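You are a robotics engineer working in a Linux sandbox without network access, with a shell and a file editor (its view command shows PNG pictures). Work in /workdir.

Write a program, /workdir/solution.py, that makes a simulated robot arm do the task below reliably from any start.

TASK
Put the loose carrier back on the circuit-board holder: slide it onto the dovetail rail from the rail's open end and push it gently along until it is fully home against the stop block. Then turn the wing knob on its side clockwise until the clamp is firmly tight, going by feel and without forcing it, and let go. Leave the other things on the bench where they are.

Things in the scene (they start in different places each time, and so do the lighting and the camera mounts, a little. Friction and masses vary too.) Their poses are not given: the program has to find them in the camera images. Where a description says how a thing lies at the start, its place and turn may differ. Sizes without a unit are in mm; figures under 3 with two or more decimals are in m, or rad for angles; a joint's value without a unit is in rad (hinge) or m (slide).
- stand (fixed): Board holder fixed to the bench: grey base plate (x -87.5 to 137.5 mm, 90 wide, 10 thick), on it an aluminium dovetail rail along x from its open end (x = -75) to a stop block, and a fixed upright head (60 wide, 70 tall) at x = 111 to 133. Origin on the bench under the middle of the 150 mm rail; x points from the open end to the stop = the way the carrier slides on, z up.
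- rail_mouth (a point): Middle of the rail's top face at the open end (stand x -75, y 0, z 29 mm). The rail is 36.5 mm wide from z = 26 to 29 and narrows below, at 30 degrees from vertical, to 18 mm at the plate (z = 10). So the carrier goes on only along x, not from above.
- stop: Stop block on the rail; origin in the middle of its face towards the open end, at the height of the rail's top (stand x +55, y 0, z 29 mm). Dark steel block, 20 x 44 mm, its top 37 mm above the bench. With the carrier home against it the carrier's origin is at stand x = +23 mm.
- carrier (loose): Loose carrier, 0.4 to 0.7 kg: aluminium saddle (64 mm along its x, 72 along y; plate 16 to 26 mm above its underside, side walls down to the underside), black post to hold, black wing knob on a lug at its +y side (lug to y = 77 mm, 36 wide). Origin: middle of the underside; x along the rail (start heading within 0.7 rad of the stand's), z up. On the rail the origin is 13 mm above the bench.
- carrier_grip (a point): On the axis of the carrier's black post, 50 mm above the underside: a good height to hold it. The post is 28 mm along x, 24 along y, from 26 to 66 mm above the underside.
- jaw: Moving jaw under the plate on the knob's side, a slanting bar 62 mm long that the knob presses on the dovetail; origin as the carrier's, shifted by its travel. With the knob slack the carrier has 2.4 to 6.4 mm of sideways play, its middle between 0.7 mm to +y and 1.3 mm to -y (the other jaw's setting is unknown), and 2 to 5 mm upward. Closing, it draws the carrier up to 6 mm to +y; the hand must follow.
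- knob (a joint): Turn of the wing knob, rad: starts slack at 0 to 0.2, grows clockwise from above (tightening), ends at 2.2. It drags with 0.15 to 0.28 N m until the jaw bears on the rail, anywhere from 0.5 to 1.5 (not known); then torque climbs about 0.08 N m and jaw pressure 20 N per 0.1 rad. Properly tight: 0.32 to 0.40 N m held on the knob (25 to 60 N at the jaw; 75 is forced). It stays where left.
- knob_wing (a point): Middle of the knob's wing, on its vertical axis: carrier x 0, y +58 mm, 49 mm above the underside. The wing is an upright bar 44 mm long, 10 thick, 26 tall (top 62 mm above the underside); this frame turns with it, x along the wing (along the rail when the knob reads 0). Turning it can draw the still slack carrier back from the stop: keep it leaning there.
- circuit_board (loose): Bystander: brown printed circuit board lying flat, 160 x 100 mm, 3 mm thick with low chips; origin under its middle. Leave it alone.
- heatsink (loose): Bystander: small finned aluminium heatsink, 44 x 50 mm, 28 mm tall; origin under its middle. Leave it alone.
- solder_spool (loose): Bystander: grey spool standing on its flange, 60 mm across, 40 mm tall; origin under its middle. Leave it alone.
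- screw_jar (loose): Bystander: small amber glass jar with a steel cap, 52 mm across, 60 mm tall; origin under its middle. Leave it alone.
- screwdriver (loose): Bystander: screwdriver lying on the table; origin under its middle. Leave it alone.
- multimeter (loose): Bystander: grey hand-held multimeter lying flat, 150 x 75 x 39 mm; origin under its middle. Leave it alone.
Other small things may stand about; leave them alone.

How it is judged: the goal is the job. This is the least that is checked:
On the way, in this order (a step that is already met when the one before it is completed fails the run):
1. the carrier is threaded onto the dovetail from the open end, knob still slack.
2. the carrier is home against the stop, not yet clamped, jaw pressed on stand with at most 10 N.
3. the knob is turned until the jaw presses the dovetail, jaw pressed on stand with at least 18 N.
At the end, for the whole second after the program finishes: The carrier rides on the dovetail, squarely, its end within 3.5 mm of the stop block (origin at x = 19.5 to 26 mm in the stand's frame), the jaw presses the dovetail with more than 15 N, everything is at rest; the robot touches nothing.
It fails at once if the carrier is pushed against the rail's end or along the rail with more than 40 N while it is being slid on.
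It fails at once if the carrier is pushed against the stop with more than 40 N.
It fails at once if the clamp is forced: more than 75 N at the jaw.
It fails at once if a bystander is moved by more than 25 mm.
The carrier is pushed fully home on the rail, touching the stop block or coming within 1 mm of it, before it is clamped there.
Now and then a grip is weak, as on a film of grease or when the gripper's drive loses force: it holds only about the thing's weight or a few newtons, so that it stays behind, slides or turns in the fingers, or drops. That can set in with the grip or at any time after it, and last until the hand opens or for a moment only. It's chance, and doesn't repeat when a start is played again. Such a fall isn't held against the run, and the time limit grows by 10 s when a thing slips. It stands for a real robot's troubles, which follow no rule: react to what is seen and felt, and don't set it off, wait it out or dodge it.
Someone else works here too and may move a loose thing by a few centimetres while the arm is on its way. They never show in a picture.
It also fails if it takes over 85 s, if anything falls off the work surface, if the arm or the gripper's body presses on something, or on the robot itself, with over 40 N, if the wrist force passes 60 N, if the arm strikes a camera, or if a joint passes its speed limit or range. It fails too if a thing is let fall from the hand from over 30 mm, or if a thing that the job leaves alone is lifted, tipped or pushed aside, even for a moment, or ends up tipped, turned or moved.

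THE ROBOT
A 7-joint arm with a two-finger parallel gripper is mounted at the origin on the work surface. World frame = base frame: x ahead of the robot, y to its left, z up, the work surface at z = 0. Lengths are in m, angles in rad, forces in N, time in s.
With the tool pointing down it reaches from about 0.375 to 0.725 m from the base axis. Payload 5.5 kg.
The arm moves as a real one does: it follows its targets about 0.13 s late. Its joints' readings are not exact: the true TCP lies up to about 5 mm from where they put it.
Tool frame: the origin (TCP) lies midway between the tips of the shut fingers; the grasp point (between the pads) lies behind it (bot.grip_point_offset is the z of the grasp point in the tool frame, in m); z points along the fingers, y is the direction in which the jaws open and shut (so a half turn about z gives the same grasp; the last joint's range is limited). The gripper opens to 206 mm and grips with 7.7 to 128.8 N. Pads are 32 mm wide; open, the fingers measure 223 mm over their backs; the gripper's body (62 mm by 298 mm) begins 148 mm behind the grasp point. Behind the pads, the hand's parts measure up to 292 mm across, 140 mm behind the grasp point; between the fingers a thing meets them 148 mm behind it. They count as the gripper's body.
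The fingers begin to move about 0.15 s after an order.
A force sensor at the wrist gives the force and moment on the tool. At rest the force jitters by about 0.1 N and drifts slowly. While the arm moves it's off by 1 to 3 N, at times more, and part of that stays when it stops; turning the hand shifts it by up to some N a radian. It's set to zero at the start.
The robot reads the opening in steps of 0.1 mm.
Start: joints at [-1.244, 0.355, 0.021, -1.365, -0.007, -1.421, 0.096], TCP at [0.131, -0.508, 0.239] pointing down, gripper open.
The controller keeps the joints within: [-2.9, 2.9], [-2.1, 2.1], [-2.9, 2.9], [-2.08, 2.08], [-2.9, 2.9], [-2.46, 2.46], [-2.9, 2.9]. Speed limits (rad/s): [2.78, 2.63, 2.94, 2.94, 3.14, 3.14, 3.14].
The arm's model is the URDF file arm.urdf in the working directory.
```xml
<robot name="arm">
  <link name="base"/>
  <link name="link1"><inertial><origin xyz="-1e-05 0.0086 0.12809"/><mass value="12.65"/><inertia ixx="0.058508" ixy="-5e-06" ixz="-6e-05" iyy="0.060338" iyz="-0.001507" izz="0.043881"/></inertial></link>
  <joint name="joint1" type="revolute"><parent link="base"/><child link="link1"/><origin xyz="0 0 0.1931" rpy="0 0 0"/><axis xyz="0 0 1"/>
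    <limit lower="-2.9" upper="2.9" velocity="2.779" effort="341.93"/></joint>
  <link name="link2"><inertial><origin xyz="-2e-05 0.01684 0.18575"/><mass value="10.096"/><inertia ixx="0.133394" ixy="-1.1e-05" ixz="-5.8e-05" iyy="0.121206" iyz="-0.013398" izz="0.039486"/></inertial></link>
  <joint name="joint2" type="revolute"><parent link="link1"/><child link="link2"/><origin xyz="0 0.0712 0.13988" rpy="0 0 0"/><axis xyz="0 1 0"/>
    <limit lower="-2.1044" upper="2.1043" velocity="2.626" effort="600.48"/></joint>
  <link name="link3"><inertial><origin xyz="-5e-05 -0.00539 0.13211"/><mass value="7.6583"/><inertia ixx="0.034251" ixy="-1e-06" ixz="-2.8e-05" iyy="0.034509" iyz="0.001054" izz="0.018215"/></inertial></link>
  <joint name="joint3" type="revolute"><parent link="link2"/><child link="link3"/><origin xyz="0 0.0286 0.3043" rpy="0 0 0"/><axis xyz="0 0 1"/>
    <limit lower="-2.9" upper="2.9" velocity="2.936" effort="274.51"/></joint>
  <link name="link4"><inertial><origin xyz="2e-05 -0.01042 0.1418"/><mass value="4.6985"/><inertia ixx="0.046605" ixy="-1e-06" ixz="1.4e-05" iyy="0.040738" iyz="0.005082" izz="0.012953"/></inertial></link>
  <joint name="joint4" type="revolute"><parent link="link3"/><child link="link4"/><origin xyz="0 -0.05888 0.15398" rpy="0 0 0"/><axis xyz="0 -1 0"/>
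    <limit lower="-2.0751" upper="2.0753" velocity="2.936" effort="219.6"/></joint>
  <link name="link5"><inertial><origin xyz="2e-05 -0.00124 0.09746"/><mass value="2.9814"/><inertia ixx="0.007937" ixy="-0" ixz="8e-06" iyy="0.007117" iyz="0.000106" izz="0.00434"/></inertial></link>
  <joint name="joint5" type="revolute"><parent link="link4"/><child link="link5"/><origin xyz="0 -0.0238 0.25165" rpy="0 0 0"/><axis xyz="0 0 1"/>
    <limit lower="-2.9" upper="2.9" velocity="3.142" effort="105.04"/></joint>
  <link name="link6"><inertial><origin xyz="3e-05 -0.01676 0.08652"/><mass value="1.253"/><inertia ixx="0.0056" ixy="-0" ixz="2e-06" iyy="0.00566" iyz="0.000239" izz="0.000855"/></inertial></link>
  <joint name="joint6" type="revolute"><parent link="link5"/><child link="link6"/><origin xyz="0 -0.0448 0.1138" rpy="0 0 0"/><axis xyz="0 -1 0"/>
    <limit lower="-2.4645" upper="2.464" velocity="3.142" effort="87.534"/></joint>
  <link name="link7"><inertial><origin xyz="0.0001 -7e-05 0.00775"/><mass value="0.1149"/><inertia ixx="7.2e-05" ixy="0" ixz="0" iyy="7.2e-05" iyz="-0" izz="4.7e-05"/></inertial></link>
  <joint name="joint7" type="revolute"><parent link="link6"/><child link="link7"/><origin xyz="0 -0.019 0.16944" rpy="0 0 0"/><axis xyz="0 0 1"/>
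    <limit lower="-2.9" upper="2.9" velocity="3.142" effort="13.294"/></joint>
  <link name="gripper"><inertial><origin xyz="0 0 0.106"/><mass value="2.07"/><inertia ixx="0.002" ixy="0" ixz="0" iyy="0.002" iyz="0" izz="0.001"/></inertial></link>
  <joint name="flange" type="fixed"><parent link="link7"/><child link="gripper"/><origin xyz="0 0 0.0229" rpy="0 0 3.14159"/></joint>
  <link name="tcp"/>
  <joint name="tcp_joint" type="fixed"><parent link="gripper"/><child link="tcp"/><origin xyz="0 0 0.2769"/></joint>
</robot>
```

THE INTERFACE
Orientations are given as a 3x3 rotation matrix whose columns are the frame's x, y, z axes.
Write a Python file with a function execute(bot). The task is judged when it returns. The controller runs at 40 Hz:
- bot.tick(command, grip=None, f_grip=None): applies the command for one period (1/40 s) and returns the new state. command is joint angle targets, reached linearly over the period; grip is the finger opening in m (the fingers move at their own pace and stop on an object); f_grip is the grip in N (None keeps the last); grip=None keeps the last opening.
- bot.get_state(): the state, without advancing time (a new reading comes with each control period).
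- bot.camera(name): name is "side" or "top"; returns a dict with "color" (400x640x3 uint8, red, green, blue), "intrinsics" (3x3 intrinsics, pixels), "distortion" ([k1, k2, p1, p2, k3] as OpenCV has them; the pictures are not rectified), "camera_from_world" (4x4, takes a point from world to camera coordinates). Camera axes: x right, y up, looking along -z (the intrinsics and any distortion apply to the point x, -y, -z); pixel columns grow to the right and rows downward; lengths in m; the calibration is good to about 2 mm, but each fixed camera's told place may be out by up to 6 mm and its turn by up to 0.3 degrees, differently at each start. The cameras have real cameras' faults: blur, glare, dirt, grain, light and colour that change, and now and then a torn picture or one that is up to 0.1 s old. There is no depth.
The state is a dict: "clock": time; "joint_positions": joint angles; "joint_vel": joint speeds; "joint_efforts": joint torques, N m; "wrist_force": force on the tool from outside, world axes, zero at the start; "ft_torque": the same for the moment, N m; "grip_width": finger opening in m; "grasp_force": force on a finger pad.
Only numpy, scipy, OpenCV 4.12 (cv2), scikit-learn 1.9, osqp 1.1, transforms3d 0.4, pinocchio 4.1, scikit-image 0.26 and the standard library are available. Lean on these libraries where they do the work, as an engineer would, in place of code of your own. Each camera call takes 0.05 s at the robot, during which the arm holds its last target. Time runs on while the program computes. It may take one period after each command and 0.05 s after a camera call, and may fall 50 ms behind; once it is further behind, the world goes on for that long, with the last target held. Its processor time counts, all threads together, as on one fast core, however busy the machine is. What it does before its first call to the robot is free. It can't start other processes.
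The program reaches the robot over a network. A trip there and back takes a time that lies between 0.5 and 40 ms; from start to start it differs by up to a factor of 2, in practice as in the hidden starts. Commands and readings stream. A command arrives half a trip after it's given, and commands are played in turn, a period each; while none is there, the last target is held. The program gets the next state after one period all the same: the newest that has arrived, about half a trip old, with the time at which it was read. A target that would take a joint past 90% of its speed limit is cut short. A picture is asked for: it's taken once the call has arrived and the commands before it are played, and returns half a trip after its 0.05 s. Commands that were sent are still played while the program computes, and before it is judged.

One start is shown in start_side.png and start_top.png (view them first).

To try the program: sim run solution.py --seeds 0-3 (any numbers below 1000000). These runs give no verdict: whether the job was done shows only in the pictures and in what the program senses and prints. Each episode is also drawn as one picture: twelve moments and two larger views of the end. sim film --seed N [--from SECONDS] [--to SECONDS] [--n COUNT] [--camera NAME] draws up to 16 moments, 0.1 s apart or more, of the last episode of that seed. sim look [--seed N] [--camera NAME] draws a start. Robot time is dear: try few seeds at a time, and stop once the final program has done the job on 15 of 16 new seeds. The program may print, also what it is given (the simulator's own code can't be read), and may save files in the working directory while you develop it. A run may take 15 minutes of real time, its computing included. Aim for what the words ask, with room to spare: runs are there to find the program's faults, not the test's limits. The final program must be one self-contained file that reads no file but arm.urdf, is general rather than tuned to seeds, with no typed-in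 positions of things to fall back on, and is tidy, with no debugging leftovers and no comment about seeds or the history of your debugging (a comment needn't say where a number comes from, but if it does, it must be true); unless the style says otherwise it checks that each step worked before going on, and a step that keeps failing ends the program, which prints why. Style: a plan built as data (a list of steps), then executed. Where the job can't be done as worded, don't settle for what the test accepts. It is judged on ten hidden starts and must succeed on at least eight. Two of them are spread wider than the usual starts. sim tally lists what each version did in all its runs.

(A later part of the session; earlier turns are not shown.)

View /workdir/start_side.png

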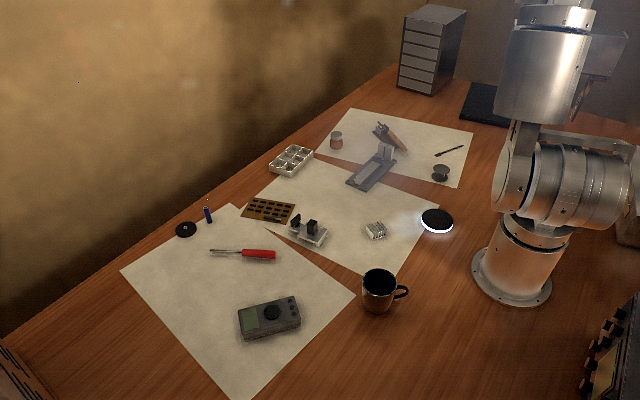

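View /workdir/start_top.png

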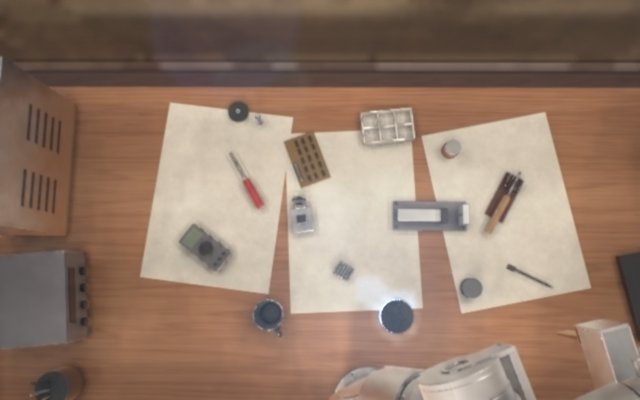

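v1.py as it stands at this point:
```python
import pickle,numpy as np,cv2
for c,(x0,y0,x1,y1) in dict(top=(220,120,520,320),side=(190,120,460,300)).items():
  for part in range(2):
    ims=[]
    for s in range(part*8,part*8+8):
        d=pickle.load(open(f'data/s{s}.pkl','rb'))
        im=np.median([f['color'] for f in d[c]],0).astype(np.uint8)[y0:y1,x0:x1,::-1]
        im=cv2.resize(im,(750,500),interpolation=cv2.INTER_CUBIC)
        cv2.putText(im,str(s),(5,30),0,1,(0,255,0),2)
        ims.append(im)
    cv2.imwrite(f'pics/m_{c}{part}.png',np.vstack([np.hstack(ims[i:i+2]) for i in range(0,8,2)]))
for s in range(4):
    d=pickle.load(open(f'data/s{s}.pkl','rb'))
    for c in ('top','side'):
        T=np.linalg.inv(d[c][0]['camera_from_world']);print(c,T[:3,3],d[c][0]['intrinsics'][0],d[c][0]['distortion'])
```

```bash
cd /workdir; cat > vision.py <<'E'
import itertools
import cv2
import numpy as np
from scipy import ndimage, optimize

MM = 1e-3
# ---------------------------------------------------------------- vision
# Boxes as (x0, x1, y0, y1, z0, z1) in mm in the thing's frame, and whether the box is black.
STAND_BOXES = [((-87.5, 137.5, -45, 45, 0, 10), False),
               ((-75, 55, -18.25, 18.25, 26, 29), False),
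               ((55, 75, -22, 22, 10, 37), True),
               ((111, 133, -30, 30, 10, 70), False)]
CARRIER_BOXES = [((-32, 32, -36, 36, 0, 26), False),
                 ((-18, 18, 36, 77, 16, 26), False),
                 ((-14, 14, -12, 12, 26, 66), True),
                 ((-22, 22, 53, 63, 36, 62), True)]
WORK_AREA = (0.25, 0.85, -0.45, 0.55)   # x and y range searched, m
CELL = 3 * MM                           # grid of the coarse search


def rot_z(angle):
    c, s = np.cos(angle), np.sin(angle)
    return np.array([[c, -s, 0], [s, c, 0], [0, 0, 1.0]])


class View:
    """A camera's picture (median of a few frames) as a field of contrast-normalised gradients."""

    def __init__(self, frames):
        cam = frames[-1]
        self.K, self.dist = np.array(cam["intrinsics"]), np.array(cam["distortion"])
        self.from_world = np.diag([1.0, -1, -1]) @ np.array(cam["camera_from_world"])[:3]
        self.eye = np.linalg.inv(cam["camera_from_world"])[:3, 3]
        grey = np.median([cv2.cvtColor(f["color"], cv2.COLOR_RGB2GRAY) for f in frames], axis=0)
        grey = cv2.GaussianBlur(np.log(grey.astype(np.float32) + 25), (0, 0), 0.6)
        grad = np.dstack([cv2.Scharr(grey, -1, 1, 0), cv2.Scharr(grey, -1, 0, 1)])
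        power = (grad ** 2).sum(2)
        floor = 0.3 * cv2.GaussianBlur(power, (0, 0), 6) + 4 * np.median(power)
        self.grad = grad / np.sqrt(power + floor + 1e-6)[..., None]

    def project(self, points):
        p = points @ self.from_world[:, :3].T + self.from_world[:, 3]
        x, y = p[..., 0] / p[..., 2], p[..., 1] / p[..., 2]
        k1, k2, p1, p2, k3 = self.dist
        r2 = x * x + y * y
        radial = 1 + r2 * (k1 + r2 * (k2 + r2 * k3))
        u = x * radial + 2 * p1 * x * y + p2 * (r2 + 2 * x * x)
        v = y * radial + 2 * p2 * x * y + p1 * (r2 + 2 * y * y)
        return np.stack([self.K[0, 0] * u + self.K[0, 2], self.K[1, 1] * v + self.K[1, 2]], -1)

    def edge_frame(self, points, tangents):
        """The gradient along and across the picture of a line through each point."""
        pix = self.project(points)
        t = self.project(points + MM * tangents) - pix
        t /= np.linalg.norm(t, axis=-1, keepdims=True) + 1e-9
        g = cv2.remap(self.grad, pix.astype(np.float32), None, cv2.INTER_LINEAR)
        return (g * t).sum(-1), g[..., 0] * t[..., 1] - g[..., 1] * t[..., 0]


def edge_evidence(along, across, polarity):
    """Support for an edge; polarity is the known sign of its step, or 0."""
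    return np.where(polarity == 0, np.abs(across), polarity * across) - np.abs(along)


class Model:
    """Points on the edges of a thing made of boxes."""

    def __init__(self, boxes, spacing):
        self.bounds = np.array([b for b, _ in boxes], float).reshape(-1, 3, 2) * MM
        rows = []
        for box, (_, black) in zip(self.bounds, boxes):
            for axis, i, j in itertools.product(range(3), (0, 1), (0, 1)):
                a, b = (axis + 1) % 3, (axis + 2) % 3
                count = int(np.ptp(box[axis]) / spacing)
                for k in range(count):
                    point, faces = np.zeros(3), np.zeros((2, 3))
                    point[[axis, a, b]] = box[axis, 0] + np.ptp(box[axis]) * (k + 0.5) / count, box[a, i], box[b, j]
                    faces[0, a], faces[1, b] = 2 * i - 1, 2 * j - 1
                    rows.append((point, np.eye(3)[axis], faces, black))
        self.points, self.tangents, self.faces, self.black = map(np.array, zip(*rows))

    def visible(self, eye):
        """Points, tangents, polarities and weights of the edges seen from eye (in the thing's frame)."""
        ray = eye - self.points
        ray /= np.linalg.norm(ray, axis=1, keepdims=True)
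        reach = (self.bounds[None] - self.points[:, None, :, None]) / (ray[:, None, :, None] + 1e-12)
        enter, leave = reach.min(3).max(2), reach.max(3).min(2)
        hidden = (leave > np.maximum(enter, 0) + 0.1 * MM).any(1)
        facing = np.einsum("nfk,nk->nf", self.faces, ray) > 0
        outline = facing.sum(1) == 1
        outward = np.sign(np.einsum("nk,nk->n", np.cross(ray, self.tangents), self.faces.sum(1)))
        polarity = outward * (self.black & outline)
        weight = np.where(outline, np.where(self.black, 2.0, 1.0), 0.5)
        weight *= np.linalg.norm(np.cross(ray, self.tangents), axis=1)
        keep = ~hidden & (weight > 0.3) & (outline | ~self.black)
        return self.points[keep], self.tangents[keep], polarity[keep], weight[keep] / weight[keep].sum()


STAND_MODEL, CARRIER_MODEL = Model(STAND_BOXES, 7 * MM), Model(CARRIER_BOXES, 4 * MM)


def score_maps(view, model, area, yaws, height):
    """Score of the model's level edges for every yaw and every cell of the area."""
    pad = int(np.linalg.norm(model.points[:, :2], axis=1).max() / CELL) + 1
    nx, ny = int((area[1] - area[0]) / CELL), int((area[3] - area[2]) / CELL)
    gx, gy = np.meshgrid(area[0] + CELL * np.arange(-pad, nx + pad),
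                         area[2] + CELL * np.arange(-pad, ny + pad), indexing="ij")
    centre = np.array([np.mean(area[:2]), np.mean(area[2:]), height])
    planes = {}
    maps = np.zeros((len(yaws), nx, ny), np.float32)
    for total, yaw in zip(maps, yaws):
        R = rot_z(yaw)
        fields = {}
        for point, tangent, polarity, weight in zip(*model.visible(R.T @ (view.eye - centre))):
            if tangent[2]:
                continue
            z = point[2]
            if z not in planes:
                grid = np.dstack([gx, gy, np.full_like(gx, z + height)])
                pix = view.project(grid)
                planes[z] = [a.astype(np.float32) for a in (
                    *cv2.split(cv2.remap(view.grad, pix.astype(np.float32), None, cv2.INTER_LINEAR)),
                    *np.gradient(pix[..., 0]), *np.gradient(pix[..., 1]))]
            key = (z, tangent[0])
            if key not in fields:
                gu, gv, ux, uy, vx, vy = planes[z]
                dx, dy = map(float, (R @ tangent)[:2])
                tu, tv = ux * dx + uy * dy, vx * dx + vy * dy
                norm = cv2.magnitude(tu, tv)
                along, across = np.abs(gu * tu + gv * tv) / norm, (gu * tv - gv * tu) / norm
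                fields[key] = {0: np.abs(across) - along, 1: across - along, -1: -across - along}
            i, j = np.rint((R @ point)[:2] / CELL).astype(int) + pad
            total += np.float32(weight) * fields[key][polarity][i:i + nx, j:j + ny]
    return maps


def refine(view, model, pose, height):
    """The best (x, y, yaw) near pose in one view, and its score."""
    eye = rot_z(pose[2]).T @ (view.eye - [pose[0], pose[1], height])
    points, tangents, polarity, weight = model.visible(eye)
    unit = np.array([MM, MM, MM / np.abs(points[:, :2]).max()])

    def cost(step):
        x, y, yaw = pose + step * unit
        R = rot_z(yaw)
        along, across = view.edge_frame((points @ R.T + [x, y, height])[None], (tangents @ R.T)[None])
        return -float(edge_evidence(along[0], across[0], polarity) @ weight)

    fit = optimize.minimize(cost, np.zeros(3), method="Nelder-Mead", options=dict(
        initial_simplex=np.vstack([-np.ones(3), 2 * np.eye(3)]), xatol=0.1, fatol=1e-3))
    return pose + fit.x * unit, -fit.fun


def locate(views, model, area, yaws, height=0.0, candidates=4):
    """The model's (x, y, yaw) and score in each view, at the place on which the views agree best."""
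    slack = 3 if len(views) > 1 else 0      # cells by which a camera's calibration may be off
    maps = [score_maps(v, model, area, yaws, height) for v in views]
    size = (1, 2 * slack + 1, 2 * slack + 1)
    joint = sum(ndimage.maximum_filter(m, size) for m in maps)
    results = []
    for _ in range(candidates):
        k, i, j = np.unravel_index(joint.argmax(), joint.shape)
        joint[max(k - 2, 0):k + 3, max(i - 5, 0):i + 6, max(j - 5, 0):j + 6] = -np.inf
        i0, j0 = max(i - slack, 0), max(j - slack, 0)
        fits = []
        for view, m in zip(views, maps):
            patch = m[k, i0:i + slack + 1, j0:j + slack + 1]
            di, dj = np.unravel_index(patch.argmax(), patch.shape)
            start = np.array([area[0] + CELL * (i0 + di), area[2] + CELL * (j0 + dj), yaws[k]])
            fits.append(refine(view, model, start, height))
        results.append(fits)
    results.sort(key=lambda fits: -sum(score for _, score in fits))
    locate.all = results
    poses, scores = zip(*results[0])
    return np.array(poses), np.array(scores)
E
cat > vt.py <<'E'
import pickle,sys,time,numpy as np,cv2
from vision import *
cv2.setNumThreads(1)
np.set_printoptions(precision=3,suppress=True,linewidth=200)
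def tile(view,im,model,pose,half,h=0):
    c=view.project(np.array([pose[0],pose[1],.03])); S=300/(2*half)
    M=np.array([[S,0,150-S*c[0]],[0,S,150-S*c[1]]])
    o=cv2.warpAffine(np.ascontiguousarray(im[...,::-1]),M,(300,300),flags=cv2.INTER_CUBIC)
    o=cv2.normalize(o,None,0,255,cv2.NORM_MINMAX)
    R=rot_z(pose[2]);p,t,pol,w=model.visible(R.T@(view.eye-[pose[0],pose[1],h]))
    for q,k in zip(view.project(p@R.T+[pose[0],pose[1],h]),pol):
        cv2.circle(o,tuple(np.rint(M@[*q,1]).astype(int).tolist()),1,(0,255,0) if k==0 else (0,0,255),-1)
    return o
if __name__=='__main__':
  rows=[]
  for s in range(16):
    d=pickle.load(open(f'data/s{s}.pkl','rb'))
    t=time.process_time()
    V=[View(d[c][:3]) for c in('top','side')]
    sp,ss=locate(V,STAND_MODEL,WORK_AREA,np.arange(-np.pi,np.pi,.07));a=[round(sum(x[1] for x in f),2) for f in locate.all]
    t1=time.process_time()
    cp,cs=locate(V,CARRIER_MODEL,WORK_AREA,sp[0,2]+np.arange(-1,1.01,.125));b=[round(sum(x[1] for x in f),2) for f in locate.all]
    print(s,sp[0],(sp[1]-sp[0])*1e3,ss,a,'|',cp[0],(cp[1]-cp[0])*1e3,cs,b,round(t1-t,2),round(time.process_time()-t1,2))
    ims=[np.median([f['color'] for f in d[c]],0).astype(np.uint8) for c in('top','side')]
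    rows.append(np.hstack([tile(V[i],ims[i],STAND_MODEL,sp[i],50) for i in(0,1)]+[tile(V[i],ims[i],CARRIER_MODEL,cp[i],28) for i in(0,1)]))
  for k in range(3): cv2.imwrite(f'pics/fit{k}.png',np.vstack(rows[k*6:k*6+6]))
E
python3 vt.py
```

View /workdir/pics/fit0.png

```text
0 [ 0.519 -0.067 -1.863] [-8.194 10.204 12.672] [0.702 0.534] [np.float64(1.24), np.float64(1.24), np.float64(1.23), np.float64(1.23)] | [ 0.542  0.378 -1.026] [-17.671  -4.227   9.352] [0.327 0.458] [np.float64(0.78), np.float64(0.78), np.float64(0.43), np.float64(0.38)] 6.18 0.77
1 [ 0.569  0.072 -1.307] [ 0.13  -6.05  10.663] [0.655 0.513] [np.float64(1.17), np.float64(1.15), np.float64(1.15), np.float64(1.08)] | [ 0.493  0.257 -1.939] [-0.995 -9.699  7.296] [0.376 0.538] [np.float64(0.91), np.float64(0.91), np.float64(0.91), np.float64(0.91)] 5.74 0.82
2 [ 0.513  0.012 -1.808] [1.401 6.483 2.465] [0.621 0.553] [np.float64(1.17), np.float64(1.17), np.float64(1.17), np.float64(1.17)] | [ 0.532  0.292 -1.699] [-6.657  4.478 -6.103] [0.432 0.489] [np.float64(0.92), np.float64(0.92), np.float64(0.92), np.float64(0.92)] 5.77 0.86
3 [ 0.44  -0.015 -1.523] [ 0.522 -0.262 14.55 ] [0.751 0.549] [np.float64(1.3), np.float64(1.3), np.float64(1.3), np.float64(1.3)] | [ 0.422  0.301 -1.567] [ -0.16    0.858 -11.094] [0.376 0.437] [np.float64(0.81), np.float64(0.81), np.float64(0.79), np.float64(0.79)] 5.19 0.9
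4 [ 0.613  0.001 -1.81 ] [ 4.191  8.607 -4.493] [0.678 0.575] [np.float64(1.25), np.float64(1.25), np.float64(1.25), np.float64(1.25)] | [ 0.555  0.245 -2.084] [-4.111  5.547 38.417] [0.267 0.401] [np.float64(0.67), np.float64(0.67), np.float64(0.47), np.float64(0.43)] 4.94 0.81
5 [ 0.61  -0.049 -1.713] [ 1.982  2.301 16.905] [0.691 0.585] [np.float64(1.28), np.float64(1.28), np.float64(1.28), np.float64(1.28)] | [ 0.542  0.205 -2.202] [ -3.26    4.797 -63.116] [0.339 0.435] [np.float64(0.77), np.float64(0.77), np.float64(0.77), np.float64(0.48)] 4.66 0.82
6 [ 0.498  0.008 -1.652] [ 0.187  4.677 12.841] [0.668 0.552] [np.float64(1.22), np.float64(1.22), np.float64(1.22), np.float64(1.22)] | [ 0.494  0.356 -1.66 ] [2.982 3.567 7.889] [0.342 0.484] [np.float64(0.83), np.float64(0.83), np.float64(0.83), np.float64(0.82)] 4.92 0.91
7 [ 0.494  0.058 -1.725] [  2.572   9.146 -17.577] [0.739 0.583] [np.float64(1.32), np.float64(1.32), np.float64(1.32), np.float64(1.32)] | [ 0.372  0.358 -1.257] [ -4.074   4.389 -40.095] [0.392 0.491] [np.float64(0.88), np.float64(0.88), np.float64(0.88), np.float64(0.88)] 5.54 0.69
8 [ 0.418  0.085 -1.399] [-2.465 -4.192  3.176] [0.692 0.606] [np.float64(1.3), np.float64(1.3), np.float64(1.3), np.float64(1.3)] | [ 0.535  0.292 -1.375] [-8.255 -5.036  4.03 ] [0.379 0.442] [np.float64(0.82), np.float64(0.82), np.float64(0.42), np.float64(0.41)] 4.57 0.74
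9 [ 0.488 -0.149 -1.407] [-7.979 16.921 13.403] [0.62  0.532] [np.float64(1.15), np.float64(1.15), np.float64(0.9), np.float64(0.9)] | [ 0.446  0.179 -1.007] [-10.859  10.734   1.987] [0.323 0.475] [np.float64(0.8), np.float64(0.8), np.float64(0.54), np.float64(0.32)] 4.35 0.82
10 [ 0.609 -0.01  -1.788] [-1.209 14.247  3.397] [0.692 0.585] [np.float64(1.28), np.float64(1.28), np.float64(1.28), np.float64(1.03)] | [ 0.423  0.174 -1.434] [-7.545  5.438  3.037] [0.39  0.454] [np.float64(0.84), np.float64(0.84), np.float64(0.84), np.float64(0.39)] 4.58 0.8
11 [ 0.389 -0.139 -1.849] [ 16.346   4.029 -10.425] [0.648 0.472] [np.float64(1.12), np.float64(1.12), np.float64(0.89), np.float64(0.89)] | [ 0.397  0.381 -1.853] [ 9.245 -0.664 -7.165] [0.196 0.449] [np.float64(0.65), np.float64(0.65), np.float64(0.29), np.float64(0.18)] 4.72 0.75
12 [ 0.546 -0.041 -1.775] [ 2.841  0.721 10.465] [0.69  0.573] [np.float64(1.26), np.float64(1.26), np.float64(1.26), np.float64(1.26)] | [ 0.382  0.349 -1.833] [-4.596 -1.237 36.861] [0.288 0.475] [np.float64(0.76), np.float64(0.76), np.float64(0.45), np.float64(0.32)] 4.63 0.75
13 [ 0.686  0.008 -1.722] [-10.757  -0.411   5.345] [0.692 0.613] [np.float64(1.3), np.float64(1.3), np.float64(1.3), np.float64(1.3)] | [ 0.533  0.25  -2.345] [-13.888   0.337  -4.688] [0.266 0.458] [np.float64(0.72), np.float64(0.72), np.float64(0.51), np.float64(0.51)] 4.46 0.81
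14 [ 0.621 -0.146 -1.358] [ 5.845 -3.554  1.35 ] [0.679 0.536] [np.float64(1.21), np.float64(1.21), np.float64(1.2), np.float64(1.2)] | [ 0.579  0.182 -1.355] [  0.424  -4.848 -10.763] [0.41  0.465] [np.float64(0.88), np.float64(0.88), np.float64(0.88), np.float64(0.88)] 4.87 0.91
15 [ 0.515 -0.04  -1.852] [-1.711  1.739 -5.404] [0.694 0.616] [np.float64(1.31), np.float64(1.31), np.float64(1.31), np.float64(1.31)] | [ 0.457  0.17  -2.09 ] [-8.143  2.033 17.418] [0.345 0.575] [np.float64(0.92), np.float64(0.92), np.float64(0.92), np.float64(0.92)] 5.36 0.94
```

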